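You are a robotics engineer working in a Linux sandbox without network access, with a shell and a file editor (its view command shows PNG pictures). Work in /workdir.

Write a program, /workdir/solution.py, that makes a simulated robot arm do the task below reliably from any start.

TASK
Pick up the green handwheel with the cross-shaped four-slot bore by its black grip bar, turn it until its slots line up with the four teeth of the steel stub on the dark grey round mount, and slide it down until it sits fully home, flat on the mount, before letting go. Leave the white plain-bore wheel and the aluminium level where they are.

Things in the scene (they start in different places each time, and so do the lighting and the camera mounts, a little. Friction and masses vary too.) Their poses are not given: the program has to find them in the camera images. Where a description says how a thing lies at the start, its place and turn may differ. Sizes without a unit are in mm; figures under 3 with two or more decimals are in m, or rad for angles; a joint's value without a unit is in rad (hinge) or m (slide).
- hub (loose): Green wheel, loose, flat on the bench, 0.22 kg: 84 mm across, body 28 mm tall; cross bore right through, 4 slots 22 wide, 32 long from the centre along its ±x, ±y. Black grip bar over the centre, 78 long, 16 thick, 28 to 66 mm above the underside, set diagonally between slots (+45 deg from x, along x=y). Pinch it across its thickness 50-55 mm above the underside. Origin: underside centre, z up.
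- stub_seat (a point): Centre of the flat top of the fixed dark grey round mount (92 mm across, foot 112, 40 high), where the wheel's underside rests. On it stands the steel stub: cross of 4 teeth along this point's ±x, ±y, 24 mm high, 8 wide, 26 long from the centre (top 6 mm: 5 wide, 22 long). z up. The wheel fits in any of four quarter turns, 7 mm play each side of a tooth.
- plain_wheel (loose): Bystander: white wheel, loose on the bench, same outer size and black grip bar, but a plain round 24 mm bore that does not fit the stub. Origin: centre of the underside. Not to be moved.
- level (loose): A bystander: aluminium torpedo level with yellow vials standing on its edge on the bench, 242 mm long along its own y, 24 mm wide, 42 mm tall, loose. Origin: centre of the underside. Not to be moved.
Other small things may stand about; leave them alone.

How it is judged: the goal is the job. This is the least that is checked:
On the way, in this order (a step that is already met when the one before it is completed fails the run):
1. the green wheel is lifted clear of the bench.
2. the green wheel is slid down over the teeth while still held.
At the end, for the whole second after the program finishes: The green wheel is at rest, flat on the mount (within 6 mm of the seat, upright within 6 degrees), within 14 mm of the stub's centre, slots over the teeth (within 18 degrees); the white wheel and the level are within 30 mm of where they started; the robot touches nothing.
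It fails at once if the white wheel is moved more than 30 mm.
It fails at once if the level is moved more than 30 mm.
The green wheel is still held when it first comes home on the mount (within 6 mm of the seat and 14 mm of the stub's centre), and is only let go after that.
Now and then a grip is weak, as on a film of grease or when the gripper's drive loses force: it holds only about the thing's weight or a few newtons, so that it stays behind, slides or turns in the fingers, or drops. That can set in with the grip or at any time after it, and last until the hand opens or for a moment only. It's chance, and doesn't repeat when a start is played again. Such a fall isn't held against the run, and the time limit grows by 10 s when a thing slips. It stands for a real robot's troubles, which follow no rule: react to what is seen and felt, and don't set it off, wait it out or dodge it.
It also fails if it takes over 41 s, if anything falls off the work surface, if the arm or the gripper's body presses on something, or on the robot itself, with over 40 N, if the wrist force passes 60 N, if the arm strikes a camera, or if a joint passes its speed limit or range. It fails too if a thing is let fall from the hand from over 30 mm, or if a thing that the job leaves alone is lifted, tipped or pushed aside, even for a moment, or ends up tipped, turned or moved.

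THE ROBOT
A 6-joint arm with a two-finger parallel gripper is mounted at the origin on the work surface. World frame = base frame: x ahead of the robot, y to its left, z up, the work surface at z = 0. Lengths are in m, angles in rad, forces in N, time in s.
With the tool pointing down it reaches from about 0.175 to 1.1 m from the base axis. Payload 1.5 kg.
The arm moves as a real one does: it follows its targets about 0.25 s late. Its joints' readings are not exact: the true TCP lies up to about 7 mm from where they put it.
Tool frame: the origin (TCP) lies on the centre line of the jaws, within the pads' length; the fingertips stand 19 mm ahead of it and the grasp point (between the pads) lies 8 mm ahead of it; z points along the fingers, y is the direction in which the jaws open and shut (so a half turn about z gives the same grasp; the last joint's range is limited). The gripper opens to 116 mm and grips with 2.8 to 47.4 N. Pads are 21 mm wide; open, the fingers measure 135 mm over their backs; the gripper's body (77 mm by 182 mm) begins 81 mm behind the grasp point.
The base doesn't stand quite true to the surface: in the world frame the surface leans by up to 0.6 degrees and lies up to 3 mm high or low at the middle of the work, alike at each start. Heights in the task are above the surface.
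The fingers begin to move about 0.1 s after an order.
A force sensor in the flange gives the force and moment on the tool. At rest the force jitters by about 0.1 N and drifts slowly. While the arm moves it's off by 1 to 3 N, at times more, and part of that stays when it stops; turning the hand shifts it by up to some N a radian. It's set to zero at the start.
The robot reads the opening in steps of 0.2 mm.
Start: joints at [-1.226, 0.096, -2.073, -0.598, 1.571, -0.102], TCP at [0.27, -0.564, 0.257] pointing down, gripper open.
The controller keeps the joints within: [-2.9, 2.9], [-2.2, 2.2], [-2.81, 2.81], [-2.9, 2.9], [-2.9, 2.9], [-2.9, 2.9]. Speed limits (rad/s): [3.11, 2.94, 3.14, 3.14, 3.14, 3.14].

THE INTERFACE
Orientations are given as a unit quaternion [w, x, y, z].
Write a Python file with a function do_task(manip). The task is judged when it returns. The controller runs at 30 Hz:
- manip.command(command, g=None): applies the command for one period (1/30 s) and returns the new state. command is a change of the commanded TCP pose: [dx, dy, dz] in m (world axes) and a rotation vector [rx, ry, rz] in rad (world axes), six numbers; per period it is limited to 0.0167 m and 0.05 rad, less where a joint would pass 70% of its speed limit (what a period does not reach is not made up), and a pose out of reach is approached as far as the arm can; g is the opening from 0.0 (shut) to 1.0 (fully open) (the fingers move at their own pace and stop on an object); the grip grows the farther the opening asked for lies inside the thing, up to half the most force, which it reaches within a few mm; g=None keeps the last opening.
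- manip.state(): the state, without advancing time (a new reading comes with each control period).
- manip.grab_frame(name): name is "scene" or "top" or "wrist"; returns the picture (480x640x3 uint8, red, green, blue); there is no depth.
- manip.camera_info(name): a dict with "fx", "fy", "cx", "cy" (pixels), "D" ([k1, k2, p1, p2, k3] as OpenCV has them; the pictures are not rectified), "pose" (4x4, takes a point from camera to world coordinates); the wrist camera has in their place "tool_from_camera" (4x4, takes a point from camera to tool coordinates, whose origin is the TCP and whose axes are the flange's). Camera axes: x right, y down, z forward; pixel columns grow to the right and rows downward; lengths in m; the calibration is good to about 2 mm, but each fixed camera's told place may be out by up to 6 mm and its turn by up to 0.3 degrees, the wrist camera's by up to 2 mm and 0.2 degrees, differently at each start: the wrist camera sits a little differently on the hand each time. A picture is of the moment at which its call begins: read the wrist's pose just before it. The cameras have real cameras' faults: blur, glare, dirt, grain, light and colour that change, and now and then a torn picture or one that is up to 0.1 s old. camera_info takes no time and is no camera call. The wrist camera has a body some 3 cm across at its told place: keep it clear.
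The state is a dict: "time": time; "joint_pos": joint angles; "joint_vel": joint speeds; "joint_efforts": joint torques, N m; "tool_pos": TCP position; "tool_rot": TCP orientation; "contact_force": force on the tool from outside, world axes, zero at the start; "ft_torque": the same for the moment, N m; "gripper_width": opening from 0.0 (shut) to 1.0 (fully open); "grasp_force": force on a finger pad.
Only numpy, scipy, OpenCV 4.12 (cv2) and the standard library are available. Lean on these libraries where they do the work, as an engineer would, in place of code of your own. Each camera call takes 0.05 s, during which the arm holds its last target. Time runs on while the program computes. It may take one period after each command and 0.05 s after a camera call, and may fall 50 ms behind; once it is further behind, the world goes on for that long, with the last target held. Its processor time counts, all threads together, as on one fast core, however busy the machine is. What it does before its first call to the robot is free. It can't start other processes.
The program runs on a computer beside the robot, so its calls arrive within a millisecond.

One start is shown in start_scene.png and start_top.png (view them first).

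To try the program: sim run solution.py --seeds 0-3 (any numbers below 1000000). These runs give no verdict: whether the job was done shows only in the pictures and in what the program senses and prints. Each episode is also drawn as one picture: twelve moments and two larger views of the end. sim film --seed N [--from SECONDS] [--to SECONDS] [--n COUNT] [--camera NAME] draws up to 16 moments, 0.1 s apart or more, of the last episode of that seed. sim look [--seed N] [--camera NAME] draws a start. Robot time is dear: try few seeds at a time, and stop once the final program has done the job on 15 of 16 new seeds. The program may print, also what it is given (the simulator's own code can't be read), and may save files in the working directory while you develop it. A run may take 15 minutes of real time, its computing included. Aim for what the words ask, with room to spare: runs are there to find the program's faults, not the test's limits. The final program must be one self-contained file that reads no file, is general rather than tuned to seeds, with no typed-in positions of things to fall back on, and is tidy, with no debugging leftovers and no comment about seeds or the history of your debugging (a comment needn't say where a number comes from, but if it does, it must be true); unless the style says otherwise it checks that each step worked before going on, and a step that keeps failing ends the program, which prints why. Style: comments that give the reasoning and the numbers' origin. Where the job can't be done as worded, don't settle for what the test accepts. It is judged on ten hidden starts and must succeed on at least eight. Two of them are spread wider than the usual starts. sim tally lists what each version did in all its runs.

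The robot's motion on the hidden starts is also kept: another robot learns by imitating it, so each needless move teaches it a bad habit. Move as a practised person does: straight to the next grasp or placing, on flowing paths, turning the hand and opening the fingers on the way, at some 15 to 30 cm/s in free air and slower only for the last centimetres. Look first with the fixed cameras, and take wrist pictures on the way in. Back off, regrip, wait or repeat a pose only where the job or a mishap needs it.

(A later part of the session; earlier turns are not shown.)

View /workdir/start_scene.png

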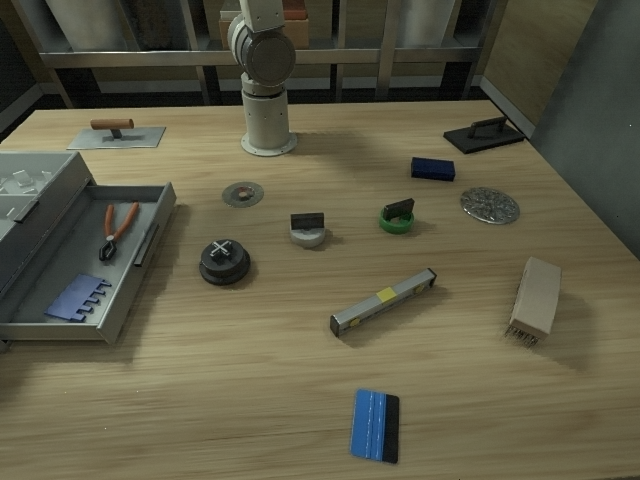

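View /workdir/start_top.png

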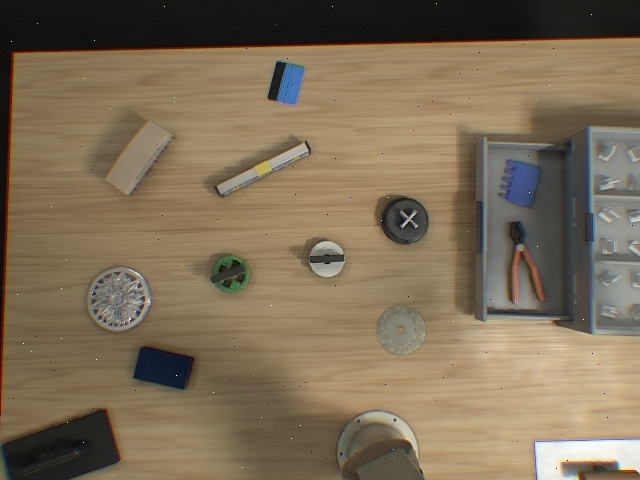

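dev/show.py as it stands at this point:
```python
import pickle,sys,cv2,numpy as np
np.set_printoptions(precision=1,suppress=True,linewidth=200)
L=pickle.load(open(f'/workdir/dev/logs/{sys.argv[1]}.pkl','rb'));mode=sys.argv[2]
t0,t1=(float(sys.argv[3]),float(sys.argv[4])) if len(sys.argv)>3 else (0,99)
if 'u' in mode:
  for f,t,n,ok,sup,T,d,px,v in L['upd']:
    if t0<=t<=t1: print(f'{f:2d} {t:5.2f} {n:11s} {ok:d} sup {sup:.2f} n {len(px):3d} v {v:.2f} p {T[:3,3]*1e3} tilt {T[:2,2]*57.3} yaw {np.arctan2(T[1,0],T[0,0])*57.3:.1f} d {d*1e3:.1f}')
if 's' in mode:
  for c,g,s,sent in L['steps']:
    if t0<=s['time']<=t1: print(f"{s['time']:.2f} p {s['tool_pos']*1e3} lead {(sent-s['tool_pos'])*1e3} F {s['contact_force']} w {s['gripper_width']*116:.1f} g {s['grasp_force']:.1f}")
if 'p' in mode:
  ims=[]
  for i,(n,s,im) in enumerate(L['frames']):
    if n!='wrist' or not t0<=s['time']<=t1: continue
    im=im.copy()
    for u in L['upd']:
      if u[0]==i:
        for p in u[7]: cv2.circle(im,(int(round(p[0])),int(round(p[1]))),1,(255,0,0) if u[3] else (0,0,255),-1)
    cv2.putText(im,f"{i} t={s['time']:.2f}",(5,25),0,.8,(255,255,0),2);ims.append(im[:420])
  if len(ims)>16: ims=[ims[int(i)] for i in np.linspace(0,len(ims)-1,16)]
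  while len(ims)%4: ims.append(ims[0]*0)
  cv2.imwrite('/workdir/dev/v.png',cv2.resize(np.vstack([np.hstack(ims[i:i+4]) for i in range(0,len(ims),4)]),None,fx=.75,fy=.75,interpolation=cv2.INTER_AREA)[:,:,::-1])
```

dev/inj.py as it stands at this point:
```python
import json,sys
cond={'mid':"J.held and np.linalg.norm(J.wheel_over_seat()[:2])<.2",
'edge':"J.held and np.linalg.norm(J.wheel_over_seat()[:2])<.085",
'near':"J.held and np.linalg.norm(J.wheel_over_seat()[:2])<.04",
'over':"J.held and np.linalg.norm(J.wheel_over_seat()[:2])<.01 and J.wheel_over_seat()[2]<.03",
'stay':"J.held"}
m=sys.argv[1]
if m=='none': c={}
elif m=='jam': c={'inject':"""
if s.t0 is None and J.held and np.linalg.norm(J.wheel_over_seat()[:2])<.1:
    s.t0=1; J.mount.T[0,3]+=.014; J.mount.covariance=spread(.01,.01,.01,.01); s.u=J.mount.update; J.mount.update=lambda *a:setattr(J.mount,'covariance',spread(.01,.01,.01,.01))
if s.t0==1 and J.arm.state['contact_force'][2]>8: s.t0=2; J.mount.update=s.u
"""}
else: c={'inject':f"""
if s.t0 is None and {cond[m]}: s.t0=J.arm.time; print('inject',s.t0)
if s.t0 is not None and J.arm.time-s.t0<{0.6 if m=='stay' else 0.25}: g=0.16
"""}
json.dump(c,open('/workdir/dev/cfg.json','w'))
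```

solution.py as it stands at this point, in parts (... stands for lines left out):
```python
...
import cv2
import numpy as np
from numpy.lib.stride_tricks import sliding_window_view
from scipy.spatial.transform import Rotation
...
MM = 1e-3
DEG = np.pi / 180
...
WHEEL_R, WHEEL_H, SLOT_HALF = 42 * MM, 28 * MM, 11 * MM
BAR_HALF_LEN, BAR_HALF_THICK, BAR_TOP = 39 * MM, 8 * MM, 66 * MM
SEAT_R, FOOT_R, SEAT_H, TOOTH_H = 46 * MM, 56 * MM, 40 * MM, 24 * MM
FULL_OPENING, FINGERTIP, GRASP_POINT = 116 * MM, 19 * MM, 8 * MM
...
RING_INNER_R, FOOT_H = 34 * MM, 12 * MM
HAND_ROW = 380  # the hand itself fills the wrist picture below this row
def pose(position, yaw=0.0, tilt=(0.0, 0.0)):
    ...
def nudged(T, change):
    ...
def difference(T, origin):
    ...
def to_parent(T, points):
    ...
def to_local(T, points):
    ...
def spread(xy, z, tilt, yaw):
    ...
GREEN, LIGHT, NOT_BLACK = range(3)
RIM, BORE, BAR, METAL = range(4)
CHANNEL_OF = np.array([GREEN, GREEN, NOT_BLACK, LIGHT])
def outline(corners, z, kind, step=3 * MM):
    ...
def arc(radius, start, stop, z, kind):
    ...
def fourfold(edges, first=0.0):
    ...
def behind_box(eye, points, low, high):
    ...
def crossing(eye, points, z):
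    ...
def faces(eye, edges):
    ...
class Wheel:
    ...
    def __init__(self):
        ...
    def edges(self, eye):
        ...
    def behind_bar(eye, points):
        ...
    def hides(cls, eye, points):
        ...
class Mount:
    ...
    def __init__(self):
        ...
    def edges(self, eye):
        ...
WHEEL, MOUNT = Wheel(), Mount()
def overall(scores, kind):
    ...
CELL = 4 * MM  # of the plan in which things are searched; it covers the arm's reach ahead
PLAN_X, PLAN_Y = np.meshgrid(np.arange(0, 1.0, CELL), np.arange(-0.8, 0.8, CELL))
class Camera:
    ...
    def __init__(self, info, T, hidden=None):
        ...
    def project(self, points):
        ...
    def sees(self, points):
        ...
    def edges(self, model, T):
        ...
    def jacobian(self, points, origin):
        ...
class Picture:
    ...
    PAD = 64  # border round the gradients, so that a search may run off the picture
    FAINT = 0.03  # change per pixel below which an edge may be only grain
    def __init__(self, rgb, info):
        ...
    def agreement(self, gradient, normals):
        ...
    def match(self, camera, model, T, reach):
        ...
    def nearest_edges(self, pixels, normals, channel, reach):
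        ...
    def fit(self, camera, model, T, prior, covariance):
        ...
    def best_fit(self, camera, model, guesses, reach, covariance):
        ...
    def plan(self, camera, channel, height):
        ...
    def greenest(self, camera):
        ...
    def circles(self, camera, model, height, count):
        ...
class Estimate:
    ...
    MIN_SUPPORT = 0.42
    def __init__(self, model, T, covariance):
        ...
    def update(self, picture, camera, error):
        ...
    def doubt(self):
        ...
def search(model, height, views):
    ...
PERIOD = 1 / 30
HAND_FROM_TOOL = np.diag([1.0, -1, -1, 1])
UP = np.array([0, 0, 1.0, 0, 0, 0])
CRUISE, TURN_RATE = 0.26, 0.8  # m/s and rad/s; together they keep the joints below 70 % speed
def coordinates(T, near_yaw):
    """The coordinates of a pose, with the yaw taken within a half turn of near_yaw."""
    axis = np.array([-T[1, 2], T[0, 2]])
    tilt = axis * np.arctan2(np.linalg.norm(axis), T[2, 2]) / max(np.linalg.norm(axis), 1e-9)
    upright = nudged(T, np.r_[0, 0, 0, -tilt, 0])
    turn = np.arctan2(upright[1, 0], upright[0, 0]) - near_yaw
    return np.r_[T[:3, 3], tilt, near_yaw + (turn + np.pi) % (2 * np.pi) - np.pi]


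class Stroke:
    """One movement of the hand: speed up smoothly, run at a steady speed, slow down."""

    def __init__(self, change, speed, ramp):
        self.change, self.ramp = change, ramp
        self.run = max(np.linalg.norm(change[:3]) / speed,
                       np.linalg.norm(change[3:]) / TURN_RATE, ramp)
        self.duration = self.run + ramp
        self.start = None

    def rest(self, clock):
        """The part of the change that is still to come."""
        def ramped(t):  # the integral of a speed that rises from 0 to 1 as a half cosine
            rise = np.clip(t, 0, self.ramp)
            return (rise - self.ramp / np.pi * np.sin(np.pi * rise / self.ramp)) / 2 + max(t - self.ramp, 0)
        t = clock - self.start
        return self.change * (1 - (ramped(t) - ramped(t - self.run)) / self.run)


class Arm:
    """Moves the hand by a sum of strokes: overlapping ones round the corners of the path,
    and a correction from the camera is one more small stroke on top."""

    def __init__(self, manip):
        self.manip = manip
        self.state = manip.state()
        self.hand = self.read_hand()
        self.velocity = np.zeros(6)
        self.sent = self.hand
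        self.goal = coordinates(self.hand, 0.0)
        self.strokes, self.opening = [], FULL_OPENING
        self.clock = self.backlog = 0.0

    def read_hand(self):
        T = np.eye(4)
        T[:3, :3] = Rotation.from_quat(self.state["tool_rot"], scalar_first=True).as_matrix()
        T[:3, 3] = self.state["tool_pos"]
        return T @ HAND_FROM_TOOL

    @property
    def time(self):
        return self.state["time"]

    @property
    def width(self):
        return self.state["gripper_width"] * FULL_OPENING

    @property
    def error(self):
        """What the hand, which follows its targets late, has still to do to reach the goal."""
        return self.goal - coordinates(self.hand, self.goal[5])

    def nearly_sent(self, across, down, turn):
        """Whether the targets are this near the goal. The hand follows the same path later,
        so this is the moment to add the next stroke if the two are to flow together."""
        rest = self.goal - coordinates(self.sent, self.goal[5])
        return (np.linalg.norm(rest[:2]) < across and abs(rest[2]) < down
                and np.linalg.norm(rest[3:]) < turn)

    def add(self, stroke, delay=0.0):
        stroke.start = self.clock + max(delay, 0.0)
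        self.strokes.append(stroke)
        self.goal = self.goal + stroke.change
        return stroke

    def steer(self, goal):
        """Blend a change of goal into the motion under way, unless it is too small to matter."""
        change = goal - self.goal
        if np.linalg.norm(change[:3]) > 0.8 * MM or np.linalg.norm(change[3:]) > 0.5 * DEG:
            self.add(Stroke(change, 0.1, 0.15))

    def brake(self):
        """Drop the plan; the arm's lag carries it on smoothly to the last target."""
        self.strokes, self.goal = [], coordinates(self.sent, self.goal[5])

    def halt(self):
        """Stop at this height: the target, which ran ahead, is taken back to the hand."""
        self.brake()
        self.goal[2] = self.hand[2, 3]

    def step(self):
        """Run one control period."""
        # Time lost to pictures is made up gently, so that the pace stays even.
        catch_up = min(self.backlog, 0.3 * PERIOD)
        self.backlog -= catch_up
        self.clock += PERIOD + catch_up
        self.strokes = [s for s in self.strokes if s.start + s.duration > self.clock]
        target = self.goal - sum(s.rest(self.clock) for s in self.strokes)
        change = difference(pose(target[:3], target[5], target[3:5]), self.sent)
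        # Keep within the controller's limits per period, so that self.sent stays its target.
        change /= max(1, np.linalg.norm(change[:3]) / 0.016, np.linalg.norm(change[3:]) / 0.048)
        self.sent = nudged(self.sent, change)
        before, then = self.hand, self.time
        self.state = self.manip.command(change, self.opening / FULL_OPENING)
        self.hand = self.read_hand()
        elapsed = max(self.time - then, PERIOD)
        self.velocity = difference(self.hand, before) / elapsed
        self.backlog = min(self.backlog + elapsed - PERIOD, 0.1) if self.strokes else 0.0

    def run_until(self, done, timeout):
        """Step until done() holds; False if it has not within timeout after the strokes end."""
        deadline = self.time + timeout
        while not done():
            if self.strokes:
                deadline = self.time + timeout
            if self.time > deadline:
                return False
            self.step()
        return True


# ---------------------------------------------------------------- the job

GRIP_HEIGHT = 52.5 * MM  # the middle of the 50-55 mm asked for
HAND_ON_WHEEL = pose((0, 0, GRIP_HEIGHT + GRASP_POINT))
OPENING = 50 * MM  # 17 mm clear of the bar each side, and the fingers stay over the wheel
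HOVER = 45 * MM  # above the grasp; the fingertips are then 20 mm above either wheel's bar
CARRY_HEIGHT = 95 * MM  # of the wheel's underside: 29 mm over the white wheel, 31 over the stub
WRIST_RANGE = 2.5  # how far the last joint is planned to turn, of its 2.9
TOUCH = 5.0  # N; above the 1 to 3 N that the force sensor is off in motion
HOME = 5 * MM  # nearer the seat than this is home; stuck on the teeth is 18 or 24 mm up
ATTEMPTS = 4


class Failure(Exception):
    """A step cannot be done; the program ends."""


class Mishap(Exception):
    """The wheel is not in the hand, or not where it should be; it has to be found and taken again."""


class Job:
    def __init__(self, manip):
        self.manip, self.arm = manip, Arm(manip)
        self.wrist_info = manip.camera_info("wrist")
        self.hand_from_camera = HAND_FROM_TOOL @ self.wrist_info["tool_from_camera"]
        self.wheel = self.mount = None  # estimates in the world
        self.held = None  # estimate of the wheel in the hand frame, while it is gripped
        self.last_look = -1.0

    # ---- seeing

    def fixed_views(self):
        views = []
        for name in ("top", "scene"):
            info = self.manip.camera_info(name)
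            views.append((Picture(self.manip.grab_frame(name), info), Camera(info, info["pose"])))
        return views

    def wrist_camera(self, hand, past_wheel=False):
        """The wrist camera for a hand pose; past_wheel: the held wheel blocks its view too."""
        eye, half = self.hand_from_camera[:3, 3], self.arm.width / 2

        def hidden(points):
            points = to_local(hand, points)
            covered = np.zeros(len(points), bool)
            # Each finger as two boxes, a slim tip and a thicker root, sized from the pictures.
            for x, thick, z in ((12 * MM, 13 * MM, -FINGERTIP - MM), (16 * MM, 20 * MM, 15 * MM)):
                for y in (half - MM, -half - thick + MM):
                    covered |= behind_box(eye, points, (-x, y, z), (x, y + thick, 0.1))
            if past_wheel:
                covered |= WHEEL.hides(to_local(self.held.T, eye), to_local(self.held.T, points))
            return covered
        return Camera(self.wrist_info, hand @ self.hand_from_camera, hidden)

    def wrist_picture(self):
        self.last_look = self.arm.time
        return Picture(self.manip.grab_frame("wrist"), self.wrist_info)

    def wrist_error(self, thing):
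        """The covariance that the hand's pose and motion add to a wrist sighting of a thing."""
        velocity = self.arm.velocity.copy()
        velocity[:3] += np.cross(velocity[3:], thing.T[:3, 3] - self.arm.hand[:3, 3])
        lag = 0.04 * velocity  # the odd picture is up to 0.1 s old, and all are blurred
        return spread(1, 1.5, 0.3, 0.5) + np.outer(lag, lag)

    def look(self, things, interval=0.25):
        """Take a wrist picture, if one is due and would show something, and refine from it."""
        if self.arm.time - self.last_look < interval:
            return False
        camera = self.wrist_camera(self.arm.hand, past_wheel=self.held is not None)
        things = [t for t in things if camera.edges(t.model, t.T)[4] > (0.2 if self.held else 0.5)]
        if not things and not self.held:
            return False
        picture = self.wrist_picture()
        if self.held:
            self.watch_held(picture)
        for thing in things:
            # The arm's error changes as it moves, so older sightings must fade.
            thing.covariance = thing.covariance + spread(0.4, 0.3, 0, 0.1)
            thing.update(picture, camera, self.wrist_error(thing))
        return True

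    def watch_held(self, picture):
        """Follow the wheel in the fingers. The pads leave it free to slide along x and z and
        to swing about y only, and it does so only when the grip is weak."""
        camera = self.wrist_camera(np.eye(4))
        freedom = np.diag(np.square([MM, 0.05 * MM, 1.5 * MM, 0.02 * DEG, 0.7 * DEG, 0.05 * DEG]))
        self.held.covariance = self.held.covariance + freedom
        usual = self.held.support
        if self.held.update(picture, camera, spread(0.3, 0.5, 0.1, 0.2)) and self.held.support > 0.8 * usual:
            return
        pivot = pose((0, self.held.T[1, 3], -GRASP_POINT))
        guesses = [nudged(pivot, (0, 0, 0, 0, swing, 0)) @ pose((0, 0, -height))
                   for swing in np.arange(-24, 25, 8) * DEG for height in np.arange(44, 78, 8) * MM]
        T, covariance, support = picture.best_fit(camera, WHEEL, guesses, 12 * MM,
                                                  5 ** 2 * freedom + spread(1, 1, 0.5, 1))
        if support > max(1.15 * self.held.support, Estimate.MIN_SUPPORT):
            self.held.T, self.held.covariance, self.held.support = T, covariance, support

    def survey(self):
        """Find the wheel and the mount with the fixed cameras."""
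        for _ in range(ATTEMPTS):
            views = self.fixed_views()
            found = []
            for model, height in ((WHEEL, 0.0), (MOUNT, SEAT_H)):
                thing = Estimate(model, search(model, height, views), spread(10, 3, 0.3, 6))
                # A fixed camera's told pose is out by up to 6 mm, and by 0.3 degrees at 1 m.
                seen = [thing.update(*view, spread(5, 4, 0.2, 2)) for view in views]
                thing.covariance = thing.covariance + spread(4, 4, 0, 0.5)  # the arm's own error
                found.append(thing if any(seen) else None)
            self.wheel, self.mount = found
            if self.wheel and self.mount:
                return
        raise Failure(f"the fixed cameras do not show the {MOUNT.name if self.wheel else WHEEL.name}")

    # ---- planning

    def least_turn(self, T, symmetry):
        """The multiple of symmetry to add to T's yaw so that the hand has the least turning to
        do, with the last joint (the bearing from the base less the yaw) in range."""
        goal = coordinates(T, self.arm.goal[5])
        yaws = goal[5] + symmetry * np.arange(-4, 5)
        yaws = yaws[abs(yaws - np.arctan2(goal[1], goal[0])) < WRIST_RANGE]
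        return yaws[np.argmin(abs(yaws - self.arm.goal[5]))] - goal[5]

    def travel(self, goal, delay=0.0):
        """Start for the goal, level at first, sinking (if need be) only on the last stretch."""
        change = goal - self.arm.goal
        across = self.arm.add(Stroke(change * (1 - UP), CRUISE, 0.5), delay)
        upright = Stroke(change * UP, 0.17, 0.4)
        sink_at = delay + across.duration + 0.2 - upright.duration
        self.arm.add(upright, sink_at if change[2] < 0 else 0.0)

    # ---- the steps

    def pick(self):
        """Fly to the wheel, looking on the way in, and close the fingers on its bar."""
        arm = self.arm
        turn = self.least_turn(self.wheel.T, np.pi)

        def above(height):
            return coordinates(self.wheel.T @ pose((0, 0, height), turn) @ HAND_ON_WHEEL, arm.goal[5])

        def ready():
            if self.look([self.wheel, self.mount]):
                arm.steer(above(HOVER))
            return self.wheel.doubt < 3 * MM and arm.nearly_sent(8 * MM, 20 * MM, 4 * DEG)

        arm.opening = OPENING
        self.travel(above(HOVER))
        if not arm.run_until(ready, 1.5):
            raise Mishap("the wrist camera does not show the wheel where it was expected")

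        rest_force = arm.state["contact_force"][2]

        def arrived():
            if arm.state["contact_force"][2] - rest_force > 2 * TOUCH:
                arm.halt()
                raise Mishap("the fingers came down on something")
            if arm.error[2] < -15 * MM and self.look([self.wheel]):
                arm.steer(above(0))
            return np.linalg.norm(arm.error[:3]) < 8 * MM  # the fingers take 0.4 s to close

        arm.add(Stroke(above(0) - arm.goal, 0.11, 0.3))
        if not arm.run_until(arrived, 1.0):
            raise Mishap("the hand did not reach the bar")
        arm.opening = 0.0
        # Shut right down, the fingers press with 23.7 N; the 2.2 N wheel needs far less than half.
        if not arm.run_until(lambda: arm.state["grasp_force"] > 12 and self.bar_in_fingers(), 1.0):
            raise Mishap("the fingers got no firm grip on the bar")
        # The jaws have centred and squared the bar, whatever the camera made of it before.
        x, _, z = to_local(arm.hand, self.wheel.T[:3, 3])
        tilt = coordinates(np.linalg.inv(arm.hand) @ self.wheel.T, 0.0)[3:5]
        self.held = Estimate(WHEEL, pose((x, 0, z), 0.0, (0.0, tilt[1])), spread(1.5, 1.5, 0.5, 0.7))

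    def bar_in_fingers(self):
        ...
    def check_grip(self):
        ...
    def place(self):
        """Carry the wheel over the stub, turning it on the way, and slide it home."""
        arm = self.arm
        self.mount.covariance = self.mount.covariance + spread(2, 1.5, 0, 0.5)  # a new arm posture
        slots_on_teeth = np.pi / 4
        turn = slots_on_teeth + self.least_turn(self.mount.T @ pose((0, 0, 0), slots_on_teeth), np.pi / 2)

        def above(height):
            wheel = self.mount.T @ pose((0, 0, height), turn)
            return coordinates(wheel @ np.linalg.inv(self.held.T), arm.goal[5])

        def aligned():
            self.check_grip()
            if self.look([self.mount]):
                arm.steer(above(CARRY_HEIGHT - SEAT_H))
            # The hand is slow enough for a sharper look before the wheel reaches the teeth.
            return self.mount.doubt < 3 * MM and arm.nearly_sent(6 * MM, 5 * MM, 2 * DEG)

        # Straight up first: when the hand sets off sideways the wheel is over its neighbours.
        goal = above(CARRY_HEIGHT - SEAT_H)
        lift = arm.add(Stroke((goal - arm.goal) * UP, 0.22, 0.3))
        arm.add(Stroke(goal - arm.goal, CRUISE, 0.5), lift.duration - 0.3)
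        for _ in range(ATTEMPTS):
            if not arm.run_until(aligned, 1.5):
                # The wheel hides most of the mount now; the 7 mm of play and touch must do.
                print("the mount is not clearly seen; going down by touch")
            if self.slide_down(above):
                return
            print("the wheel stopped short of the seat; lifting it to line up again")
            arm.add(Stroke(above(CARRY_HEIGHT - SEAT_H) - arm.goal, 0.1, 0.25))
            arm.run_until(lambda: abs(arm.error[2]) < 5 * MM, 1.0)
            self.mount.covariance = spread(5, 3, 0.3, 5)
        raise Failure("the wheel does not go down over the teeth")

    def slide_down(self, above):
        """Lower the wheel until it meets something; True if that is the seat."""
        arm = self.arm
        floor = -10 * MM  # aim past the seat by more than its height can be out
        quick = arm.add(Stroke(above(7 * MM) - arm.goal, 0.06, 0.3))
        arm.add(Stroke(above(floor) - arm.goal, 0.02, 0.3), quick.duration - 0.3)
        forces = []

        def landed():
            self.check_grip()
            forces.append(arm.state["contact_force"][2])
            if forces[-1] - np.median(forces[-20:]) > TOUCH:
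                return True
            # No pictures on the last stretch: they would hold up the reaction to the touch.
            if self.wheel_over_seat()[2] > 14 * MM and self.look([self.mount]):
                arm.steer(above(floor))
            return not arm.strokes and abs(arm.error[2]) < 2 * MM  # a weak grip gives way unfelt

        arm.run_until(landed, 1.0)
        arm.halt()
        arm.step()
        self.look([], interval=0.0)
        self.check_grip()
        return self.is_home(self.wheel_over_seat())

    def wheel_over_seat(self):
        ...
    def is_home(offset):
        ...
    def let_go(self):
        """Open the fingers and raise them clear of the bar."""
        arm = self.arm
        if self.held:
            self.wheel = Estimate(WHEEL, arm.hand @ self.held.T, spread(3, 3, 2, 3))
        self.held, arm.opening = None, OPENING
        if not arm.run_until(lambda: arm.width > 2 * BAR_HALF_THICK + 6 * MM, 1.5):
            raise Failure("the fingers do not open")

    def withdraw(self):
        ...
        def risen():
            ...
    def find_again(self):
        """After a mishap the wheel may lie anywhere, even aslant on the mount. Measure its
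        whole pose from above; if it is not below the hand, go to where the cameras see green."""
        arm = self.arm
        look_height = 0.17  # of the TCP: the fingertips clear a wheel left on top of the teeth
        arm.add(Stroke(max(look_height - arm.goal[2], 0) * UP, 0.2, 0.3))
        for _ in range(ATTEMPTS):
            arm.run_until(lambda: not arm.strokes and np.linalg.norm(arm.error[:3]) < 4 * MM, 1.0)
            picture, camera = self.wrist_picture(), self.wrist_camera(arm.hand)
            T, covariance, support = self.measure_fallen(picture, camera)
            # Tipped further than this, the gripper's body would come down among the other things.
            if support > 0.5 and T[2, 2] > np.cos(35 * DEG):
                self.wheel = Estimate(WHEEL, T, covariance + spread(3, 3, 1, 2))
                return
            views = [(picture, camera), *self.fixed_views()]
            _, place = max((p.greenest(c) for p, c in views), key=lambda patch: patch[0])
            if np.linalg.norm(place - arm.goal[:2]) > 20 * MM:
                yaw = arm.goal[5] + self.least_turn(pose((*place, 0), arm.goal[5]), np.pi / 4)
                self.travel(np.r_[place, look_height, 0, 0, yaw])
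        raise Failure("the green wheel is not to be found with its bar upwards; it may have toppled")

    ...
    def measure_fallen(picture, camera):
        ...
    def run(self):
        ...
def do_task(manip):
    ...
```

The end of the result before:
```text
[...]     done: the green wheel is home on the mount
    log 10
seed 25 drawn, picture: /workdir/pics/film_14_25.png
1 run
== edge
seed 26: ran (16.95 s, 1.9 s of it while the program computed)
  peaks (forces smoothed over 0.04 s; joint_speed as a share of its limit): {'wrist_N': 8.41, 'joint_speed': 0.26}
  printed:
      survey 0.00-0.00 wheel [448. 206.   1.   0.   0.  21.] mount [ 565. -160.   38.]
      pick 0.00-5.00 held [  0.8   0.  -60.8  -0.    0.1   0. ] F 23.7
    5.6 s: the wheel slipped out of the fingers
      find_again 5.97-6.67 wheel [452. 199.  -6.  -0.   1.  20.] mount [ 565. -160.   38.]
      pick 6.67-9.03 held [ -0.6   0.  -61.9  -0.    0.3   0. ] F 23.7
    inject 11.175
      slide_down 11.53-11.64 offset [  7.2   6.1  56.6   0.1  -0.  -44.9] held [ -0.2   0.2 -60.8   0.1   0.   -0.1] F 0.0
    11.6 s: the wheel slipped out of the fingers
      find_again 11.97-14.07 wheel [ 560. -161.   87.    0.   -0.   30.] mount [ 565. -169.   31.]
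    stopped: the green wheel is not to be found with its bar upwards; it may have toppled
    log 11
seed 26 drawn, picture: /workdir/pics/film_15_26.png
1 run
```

```bash
cd /workdir; python3 dev/show.py 11 s 4.8 6.1; python3 dev/show.py 10 u 8.7 11; python3 dev/show.py 10 s 9 10.4; python3 dev/show.py 11 p 11 20
```

View /workdir/dev/v.png

View /workdir/pics/film_15_26.png

```text
4.80 p [450.9 199.7  55.2] lead [ 2.1 -0.8 -1.5] F [-0.8  0.9 -0.1] w 37.8 g 0.0
4.83 p [451.1 199.5  55. ] lead [ 2.  -0.5 -1.3] F [-0.6  1.3 -0.2] w 33.6 g 0.0
4.87 p [451.2 199.3  54.8] lead [ 1.9 -0.3 -1.1] F [-1.1  1.  -0.1] w 29.4 g 0.0
4.90 p [451.3 199.   54.7] lead [ 1.8 -0.1 -1. ] F [-0.6  1.  -0. ] w 25.1 g 0.0
4.93 p [451.3 198.8  54.5] lead [ 1.7  0.1 -0.8] F [-0.6  0.8 -0.1] w 20.7 g 0.0
4.97 p [451.5 198.7  54.5] lead [ 1.5  0.3 -0.8] F [-0.4  0.   0.7] w 16.3 g 0.3
5.00 p [451.8 198.7  54.5] lead [ 1.3  0.3 -0.8] F [-1.7  1.1  0.7] w 16.0 g 23.7
5.08 p [452.3 198.6  54.5] lead [ 0.8  0.3 -0.7] F [-1.7  0.9  0.5] w 16.0 g 23.7
5.12 p [452.5 198.6  54.5] lead [0.6 0.3 0. ] F [-1.9  1.2  1. ] w 16.0 g 23.7
5.15 p [452.6 198.6  54.5] lead [0.5 0.3 2.2] F [-1.7  1.2  0.9] w 16.0 g 23.7
5.18 p [452.7 198.6  54.5] lead [0.4 0.3 6.3] F [-1.4  1.1 -0.5] w 16.0 g 11.7
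5.22 p [452.7 198.6  54.5] lead [ 0.3  0.4 12.6] F [-1.2  1.7 -0.4] w 16.0 g 8.6
5.25 p [452.8 198.5  54.5] lead [ 0.3  0.4 20.7] F [-0.7  1.6 -1.1] w 16.0 g 8.0
5.33 p [453.4 198.6  57.5] lead [-0.3  0.3 24.7] F [-0.9  0.7 -1.5] w 16.0 g 7.8
5.37 p [453.4 198.6  59.9] lead [-0.4  0.3 31.9] F [-1.2  1.4 -1.4] w 16.0 g 7.8
5.40 p [453.5 198.6  62.9] lead [-0.4  0.3 38.4] F [-1.   1.2 -1.4] w 16.0 g 7.8
5.43 p [453.6 198.6  66.7] lead [-0.5  0.3 44.2] F [-1.3  1.5 -1.7] w 16.0 g 7.8
5.47 p [453.7 198.6  71.2] lead [-0.6  0.3 49.2] F [-0.1  0.9 -0.8] w 16.0 g 7.8
5.50 p [453.5 198.5  76.3] lead [-0.4  0.3 53.5] F [-0.7  0.5 -0.5] w 16.0 g 7.8
5.63 p [453.8 198.5 102. ] lead [-0.6  0.  34.4] F [-0.7  0.8 -0.2] w 1.7 g 0.0
5.67 p [454.4 198.6 108.3] lead [-1.2 -0.2 28. ] F [-1.   0.9 -0.1] w 0.9 g 0.0
5.70 p [454.9 198.8 113.9] lead [-1.7 -0.3 22.5] F [-1.   0.2  0.3] w 0.4 g 0.0
5.73 p [455.1 198.8 118.6] lead [-1.9 -0.3 17.8] F [-1.   0.6 -0. ] w 0.4 g 0.0
5.77 p [455.3 198.8 122.6] lead [-2.1 -0.3 13.8] F [ 0.1  0.8 -0.1] w 1.9 g 0.0
5.80 p [455.3 198.7 125.9] lead [-2.1 -0.3 10.5] F [-0.3  0.8 -0.4] w 4.9 g 0.0
5.83 p [455.1 198.6 128.5] lead [-1.9 -0.2  7.9] F [-0.4  0.2 -0.5] w 8.5 g 0.0
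5.87 p [454.9 198.5 130.4] lead [-1.7 -0.   6. ] F [-0.7  0.4  0.4] w 12.5 g 0.0
5.90 p [454.6 198.5 131.7] lead [-1.4  0.   4.6] F [-0.5  0.8  0. ] w 16.7 g 0.0
5.93 p [454.2 198.3 132.7] lead [-1.   0.1  3.7] F [-0.6  0.7 -0.3] w 21.1 g 0.0
5.97 p [453.9 198.2 133.4] lead [-0.7  0.2  3. ] F [-0.6  0.6 -0.4] w 25.5 g 0.0
6.00 p [453.7 198.1 133.9] lead [-0.5  0.3  2.5] F [-0.7  0.6 -0.2] w 29.6 g 0.0
6.03 p [453.5 198.1 134.3] lead [-0.3  0.4  2.4] F [-0.2  0.4 -0.6] w 34.0 g 0.0
6.07 p [453.3 198.  134.6] lead [-0.1  0.5  2.8] F [-0.6  0.3 -0.8] w 38.4 g 0.0
6.10 p [453.2 198.  134.9] lead [0.  0.5 3.7] F [-0.6  0.7 -0.7] w 42.7 g 0.0
31  8.92 held        1 sup 0.77 n 106 v 0.05 p [ -1.1   0.7 -62.1] tilt [0.5 0.2] yaw -0.0 d 0.4
31  8.92 mount       1 sup 0.86 n  71 v 0.05 p [ 441.9 -162.2   35.5] tilt [ 0.5 -0.1] yaw 42.1 d 0.8
32  9.17 held        0 sup 0.23 n 111 v 0.05 p [ -1.1   0.7 -62.1] tilt [0.5 0.2] yaw -0.0 d 1.1
32  9.17 mount       1 sup 0.86 n  83 v 0.05 p [ 441.9 -162.3   35.6] tilt [ 0.5 -0.1] yaw 42.1 d 0.7
33 10.22 held        0 sup 0.22 n 124 v 0.01 p [ -1.4   0.9 -80.1] tilt [0.5 0.1] yaw -0.2 d 1.1
34 10.97 green wheel 1 sup 0.74 n 187 v 0.14 p [ 450.8 -162.5   37.5] tilt [ 0.4 -0.4] yaw -2.8 d 1.0
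9.00 p [ 446.2 -164.1  124.8] lead [ -3.4   1.1 -15.6] F [ 0.8 -0.1 -1.3] w 16.0 g 23.7
9.03 p [ 445.7 -164.1  122.4] lead [ -3.    1.  -15.4] F [ 1.  -0.2 -1.5] w 16.0 g 23.7
9.07 p [ 445.1 -163.9  120.1] lead [ -2.4   0.9 -14.9] F [ 0.9 -0.3 -1.4] w 16.0 g 23.7
9.10 p [ 444.6 -163.8  117.9] lead [ -1.9   0.7 -14.2] F [ 1.  -0.7 -1.8] w 16.0 g 23.7
9.13 p [ 444.3 -163.7  115.9] lead [ -1.6   0.7 -13.4] F [ 0.7 -0.8  0.3] w 17.1 g 0.0
9.17 p [ 444.1 -163.7  114.1] lead [ -1.4   0.7 -12.5] F [ 0.4 -0.4  0.5] w 17.9 g 0.0
9.32 p [ 443.4 -163.6  107. ] lead [-0.7  0.5 -6. ] F [0.9 0.  0.1] w 18.6 g 0.0
9.35 p [ 443.2 -163.5  105.9] lead [-0.5  0.4 -4.4] F [ 0.5 -0.   0.4] w 18.6 g 0.0
9.38 p [ 443.1 -163.5  105.1] lead [-0.3  0.3 -1.3] F [ 0.5 -0.3  0.5] w 18.6 g 0.0
9.42 p [ 443.1 -163.5  104.5] lead [-0.1  0.2  2.7] F [ 0.1 -0.4  0.6] w 18.6 g 0.0
9.45 p [ 443.  -163.5  104.1] lead [0.  0.1 6.5] F [ 0.1 -1.4  1.3] w 17.1 g 0.3
9.48 p [ 443.  -163.5  104.1] lead [ 0.1 -0.   9.1] F [ 0.6 -0.1  0.1] w 16.0 g 23.7
9.52 p [ 443.  -163.5  104.1] lead [ 0.2 -0.1  9.8] F [ 0.7 -0.2 -1. ] w 16.0 g 23.7
9.55 p [ 443.  -163.5  104.4] lead [ 0.1 -0.   8.8] F [ 0.1 -0.1 -2.1] w 16.0 g 23.7
9.58 p [ 442.9 -163.4  105. ] lead [ 0.3 -0.1  7.4] F [ 0.3 -0.1 -1.7] w 16.0 g 23.7
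9.62 p [ 442.5 -163.2  105.8] lead [ 0.7 -0.3  5.8] F [ 0.2 -0.5 -1.6] w 16.0 g 23.7
9.65 p [ 442.2 -163.1  106.7] lead [ 0.9 -0.5  4. ] F [-0.2 -0.4 -1.8] w 16.0 g 23.7
9.68 p [ 442.2 -163.   107.8] lead [ 1.  -0.5  2.2] F [-0.  -0.1 -1.6] w 16.0 g 23.7
9.72 p [ 442.2 -163.1  108.7] lead [ 0.9 -0.5  0.6] F [ 0.2 -0.3 -1.3] w 16.0 g 23.7
9.75 p [ 442.3 -163.1  109.4] lead [ 0.8 -0.4 -0.8] F [ 0.3 -0.5 -1.5] w 16.0 g 23.7
9.78 p [ 442.4 -163.2  109.8] lead [ 0.7 -0.4 -1.8] F [ 0.6 -0.3 -1.6] w 16.0 g 23.7
9.82 p [ 442.4 -163.2  109.9] lead [ 0.7 -0.4 -2.5] F [ 0.3 -0.3 -1.5] w 16.0 g 23.7
9.85 p [ 442.4 -163.2  109.9] lead [ 0.7 -0.4 -3. ] F [ 0.3 -0.3 -1.8] w 16.0 g 23.7
9.88 p [ 442.4 -163.2  109.9] lead [ 0.7 -0.4 -3.5] F [ 0.5 -0.6 -1.6] w 16.0 g 23.7
9.92 p [ 442.4 -163.2  109.9] lead [ 0.7 -0.4 -3.8] F [ 0.5 -0.4 -1.7] w 16.0 g 23.7
9.95 p [ 442.4 -163.2  109.9] lead [ 0.7 -0.4 -4. ] F [ 0.4 -0.4 -1.8] w 16.0 g 23.7
9.98 p [ 442.4 -163.2  109.8] lead [ 0.7 -0.4 -4.1] F [ 0.6 -0.3 -1.1] w 16.0 g 23.7
10.02 p [ 442.2 -163.2  109.5] lead [ 0.9 -0.3 -3.8] F [ 0.6 -0.1 -1.4] w 16.0 g 23.7
10.05 p [ 442.1 -163.1  109. ] lead [ 1.  -0.4 -3.3] F [ 0.2  0.  -1.3] w 16.0 g 23.7
10.08 p [ 442.  -163.1  108.5] lead [ 1.1 -0.4 -2.8] F [ 0.2 -0.1 -1.6] w 16.0 g 23.7
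10.12 p [ 442.1 -163.2  108.2] lead [ 1.  -0.4 -2.4] F [ 0.2 -0.  -1.6] w 16.0 g 23.7
10.15 p [ 442.3 -163.3  107.8] lead [ 0.8 -0.3 -2.1] F [ 0.3 -0.1 -1.3] w 16.0 g 23.7
10.18 p [ 442.3 -163.3  107.4] lead [ 0.8 -0.2 -1.7] F [ 0.2 -0.4 -1.5] w 16.0 g 23.7
10.22 p [ 442.3 -163.3  107.1] lead [ 0.8 -0.2  0.3] F [ 0.3 -0.1 -1.3] w 16.0 g 23.7
10.30 p [ 442.3 -163.3  106.6] lead [ 0.8 -0.2  0.8] F [ 0.7 -0.  -1.4] w 16.0 g 23.7
10.33 p [ 442.3 -163.3  106.6] lead [ 0.8 -0.2  0.8] F [ 0.4 -0.3 -1.4] w 16.0 g 23.7
10.37 p [ 442.3 -163.3  106.6] lead [ 0.8 -0.2  0.8] F [ 0.3 -0.  -1.4] w 16.0 g 23.7
10.40 p [ 442.3 -163.4  106.7] lead [ 0.8 -0.2  0.8] F [ 0.8 -0.2  0.7] w 17.3 g 0.0
```

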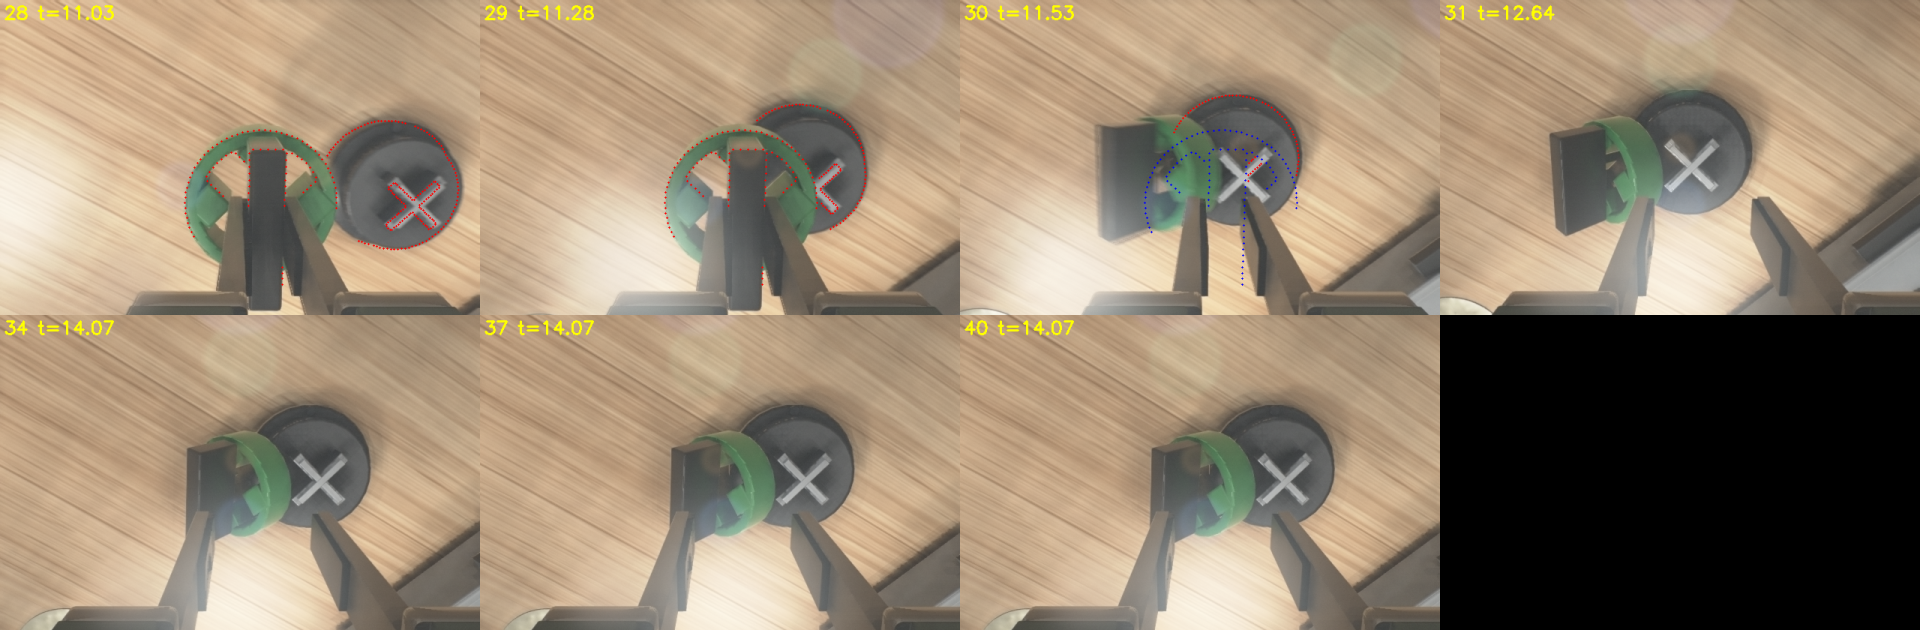

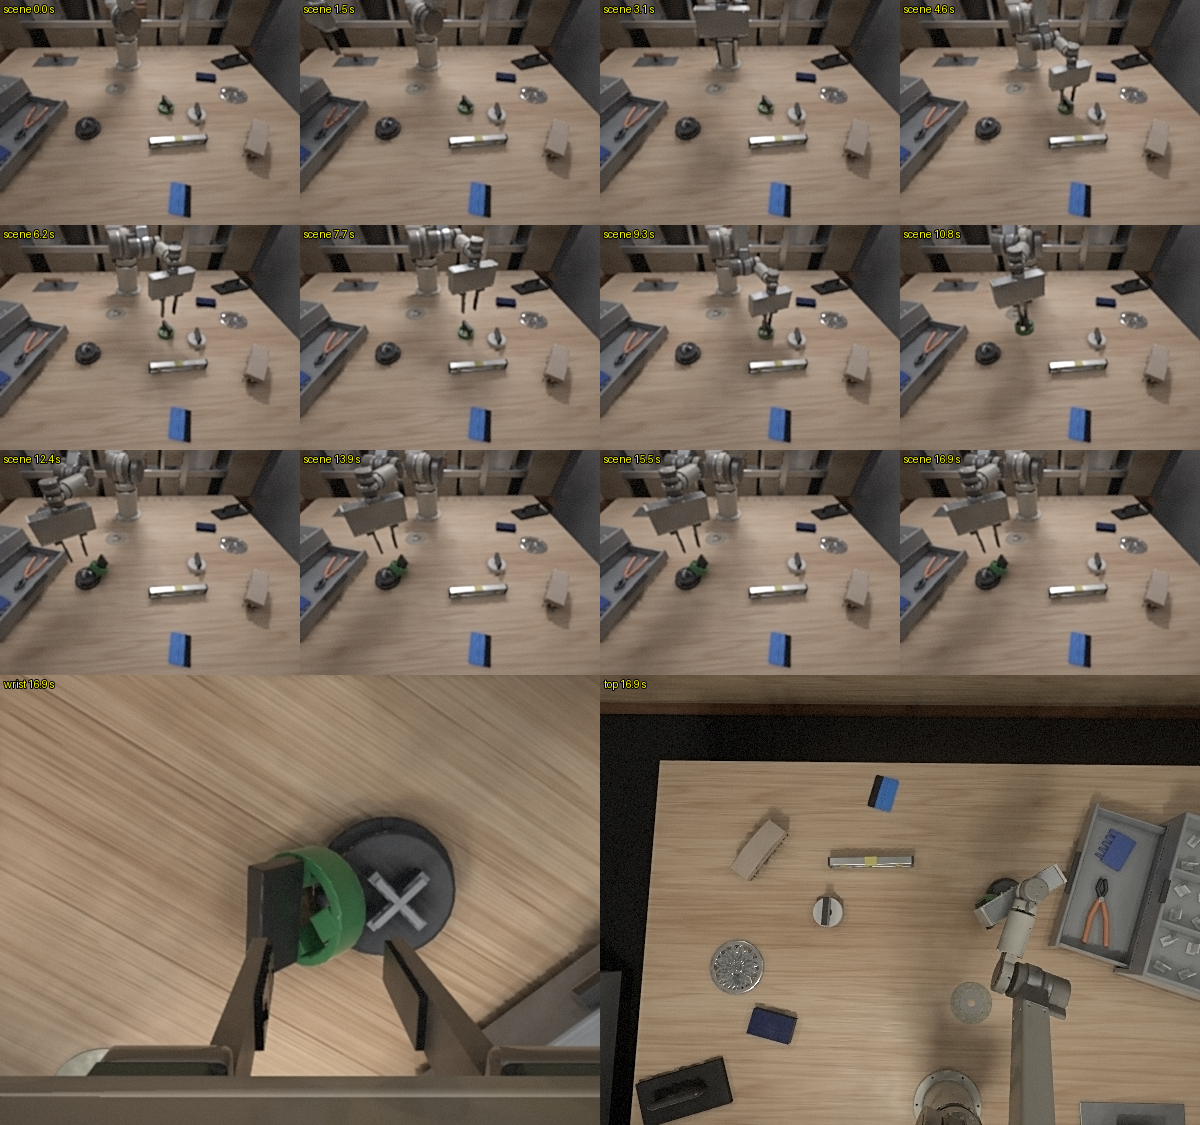

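```bash
cd /workdir; python3 - <<'E'
s=open('solution.py').read()
def rep(a,b):
    global s
    assert s.count(a)==1,(s.count(a),a); s=s.replace(a,b)
def between(a,b,new):
    global s
    i=s.index(a);j=s.index(b,i);s=s[:i]+new+s[j:]
between("    def travel(","    # ---- the steps",'''    def travel(self, goal):
        """Start for the goal in one arc that keeps high: rise first, or sink on the last stretch."""
        change = goal - self.arm.goal
        across = Stroke(change * (1 - UP), CRUISE, 0.5)
        if change[2] > 0:
            rise = self.arm.add(Stroke(change * UP, 0.22, 0.3))
            self.arm.add(across, rise.duration - 0.3)  # by then the wheel is out of any crowd
        else:
            sink = Stroke(change * UP, 0.17, 0.4)
            self.arm.add(across)
            self.arm.add(sink, across.duration + 0.2 - sink.duration)

''')
rep('''            if self.look([self.wheel, self.mount]):
                arm.steer(above(HOVER))''','''            if self.look([self.wheel, self.mount]):
                arm.steer(above(hover))''')
rep('''        arm.opening = OPENING
        self.travel(above(HOVER))
''','''        # For a regrip the open fingers may be astride the bar already, and need not rise.
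        offset = arm.goal - above(0)
        astride = np.linalg.norm(offset[:2]) < 6 * MM and np.linalg.norm(offset[3:]) < 5 * DEG
        hover = np.clip(offset[2], 0, HOVER) if astride else HOVER
        arm.opening = OPENING
        if astride:
            arm.steer(above(hover))
        else:
            self.travel(above(hover))
''')
rep("hover = np.clip(offset[2], 0, HOVER) if astride else HOVER","hover = max(offset[2], 0) if astride else HOVER")
rep('''        # Shut right down, the fingers press with 23.7 N; the 2.2 N wheel needs far less than half.
        if not arm.run_until(lambda: arm.state["grasp_force"] > 12 and self.bar_in_fingers(), 1.0):''','''        if not arm.run_until(lambda: arm.state["grasp_force"] > FIRM and self.bar_in_fingers(), 0.8):''')
rep('''HOME = 5 * MM''','''FIRM = 12.0  # N on a pad: half of the 23.7 N that a sound grip gives when told to shut
HOME = 5 * MM''')
rep('''        def aligned():
            self.check_grip()
''','''        lifted_from, grips = arm.goal.copy(), []

        def aligned():
            self.check_grip()
            # A grip that goes weak for more than a moment is renewed if the wheel is still over
            # the spot it came from. Later there is no spot known to be free, so carry on.
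            grips.append(arm.state["grasp_force"])
            if max(grips[-3:]) < FIRM and np.linalg.norm(arm.sent[:2, 3] - lifted_from[:2]) < 5 * MM:
                self.put_back(lifted_from)
                raise Mishap("the grip went weak")
''')
between("        # Straight up first","        for _ in range(ATTEMPTS):\n            if not arm.run_until(aligned","        self.travel(above(CARRY_HEIGHT - SEAT_H))\n")
rep('''    def slide_down(self, above):''','''    def put_back(self, goal):
        arm = self.arm
        arm.halt()
        arm.add(Stroke(goal - arm.goal, 0.08, 0.15))
        touched = self.touch_sense(TOUCH)
        arm.run_until(lambda: touched() or (not arm.strokes and abs(arm.error[2]) < 2 * MM), 0.6)
        arm.halt()

    def touch_sense(self, threshold):
        """A test, to be made each period, for a sudden push from below. It compares with the
        last 0.7 s, as the sensor's zero drifts and shifts when the hand turns."""
        forces = []

        def touched():
            forces.append(self.arm.state["contact_force"][2])
            return forces[-1] - np.median(forces[-20:]) > threshold
        return touched

    def slide_down(self, above):''')
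rep('''        rest_force = arm.state["contact_force"][2]
''','''        bumped = self.touch_sense(2 * TOUCH)
''')
rep('''if arm.state["contact_force"][2] - rest_force > 2 * TOUCH:''','if bumped():')
between("        forces = []\n\n        def landed","        arm.halt()\n        arm.step()",'''        touched = self.touch_sense(TOUCH)

        def landed():
            self.check_grip()
            if touched():
                return True
            # No pictures on the last stretch, where they would hold up the reaction to the
            # touch; but if that brings none, the wheel has moved in the fingers: look again.
            if (self.wheel_over_seat()[2] > 14 * MM or not arm.strokes) and self.look([self.mount]):
                arm.steer(above(floor), 0.04)
            return False

        arm.run_until(landed, 0.6)
''')
rep("def steer(self, goal):","def steer(self, goal, speed=0.1):")
rep("Stroke(change, 0.1, 0.15)","Stroke(change, speed, 0.15)")
between("        look_height = 0.17","            picture, camera = self.wrist_picture(), self","""        look_height = 0.17  # of the TCP: the fingertips clear a wheel left on top of the teeth
        for _ in range(ATTEMPTS):
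            arm.run_until(lambda: not arm.strokes and np.linalg.norm(arm.error[:3]) < 5 * MM, 1.0)
""")
rep('''            if np.linalg.norm(place - arm.goal[:2]) > 20 * MM:
''','''            if np.linalg.norm(np.r_[place, look_height] - arm.goal[:3]) > 20 * MM:
''')
rep('''        """Open the fingers and raise them clear of the bar."""''','''        """Open the fingers until they are clear of the bar."""''')
open('solution.py','w').write(s)
t=open('dev/inj.py').read()
t=t.replace("elif m=='jam'","""elif m=='weak': c={'inject':'''
if s.t0 is None and J.held and s.n==0: s.t0=J.arm.time; s.n=1; print('inject',s.t0)
if s.n==1 and g>0.2: s.n=2
if s.n==1 and J.arm.time-s.t0>.1: g=0.134
'''}
elif m=='jam'""")
open('dev/inj.py','w').write(t)
E
cat solution.py dev/tail.py > dev/run.py
for a in "weak 27" "mid 28" "over 29"; do set -- $a; python3 dev/inj.py $1; echo "== $1"; sim run dev/run.py --seeds $2; done
```

```text
== weak
seed 27: ran (12.27 s, 0.15 s of it while the program computed)
  peaks (forces smoothed over 0.04 s; joint_speed as a share of its limit): {'wrist_N': 10.69, 'joint_speed': 0.28}
  printed:
      survey 0.00-0.00 wheel [502. 264.  -1.  -0.  -0.  67.] mount [ 690. -210.   39.]
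      pick 0.00-5.13 held [ -0.1   0.  -62.2  -0.   -0.    0. ] F 23.7
    inject 5.1333
      slide_down 8.13-9.88 offset [   0.2   -1.7   -1.8   -0.3   -0.  -134.9] held [  0.1  -1.9 -61.1  -0.3  -0.4  -0. ] F 17.2
      withdraw 10.13-10.97 offset [   0.3   -2.    -1.6   -0.1    0.1 -134.9]
    done: the green wheel is home on the mount
    log 12
seed 27 drawn, picture: /workdir/pics/film_16_27.png
1 run
== mid
seed 28: ran (15.73 s, 0.48 s of it while the program computed)
  peaks (forces smoothed over 0.04 s; joint_speed as a share of its limit): {'wrist_N': 7.71, 'joint_speed': 0.23}
  printed:
      survey 0.00-0.00 wheel [558. 348.  -0.  -0.   0. 130.] mount [709. 115.  40.]
      pick 0.00-5.49 held [  0.3   0.  -61.7  -0.    0.2   0. ] F 23.7
    inject 6.825
    7.4 s: the wheel slipped out of the fingers
      find_again 7.75-7.75 wheel [644. 212.  -8.  -0.   0. 157.] mount [710. 102.  34.]
      pick 7.75-10.38 held [ -0.5   0.  -62.1  -0.    0.1   0. ] F 23.5
      slide_down 11.63-13.35 offset [  1.2  -1.6  -1.5  -0.3  -0.4 -45.1] held [  0.    0.7 -62.7   0.3  -0.5  -0.4] F 23.5
      withdraw 13.60-14.43 offset [  2.1  -2.1  -1.2  -0.6  -0.9 -44.7]
    done: the green wheel is home on the mount
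    log 13
seed 28 drawn, picture: /workdir/pics/film_17_28.png
1 run
== over
seed 29: ran (11.79 s, 0.16 s of it while the program computed)
  peaks (forces smoothed over 0.04 s; joint_speed as a share of its limit): {'wrist_N': 28.36, 'joint_speed': 0.23}
  printed:
      survey 0.00-0.00 wheel [559. 339.  -1.   0.  -0.  37.] mount [ 415. -122.   40.]
      pick 0.00-5.44 held [ -0.7   0.  -61.9  -0.    0.2   0. ] F 23.7
    inject 8.9083
      slide_down 8.09-9.34 offset [-0.3 -2.7 -2.2 -3.1  3.  44.6] held [ -3.7  -0.  -72.5   0.4   4.9  -0.7] F 23.8
      withdraw 9.59-10.49 offset [ 0.7 -2.6 -1.7 -1.7  2.4 45. ]
    done: the green wheel is home on the mount
    log 14
seed 29 drawn, picture: /workdir/pics/film_18_29.png
1 run
```

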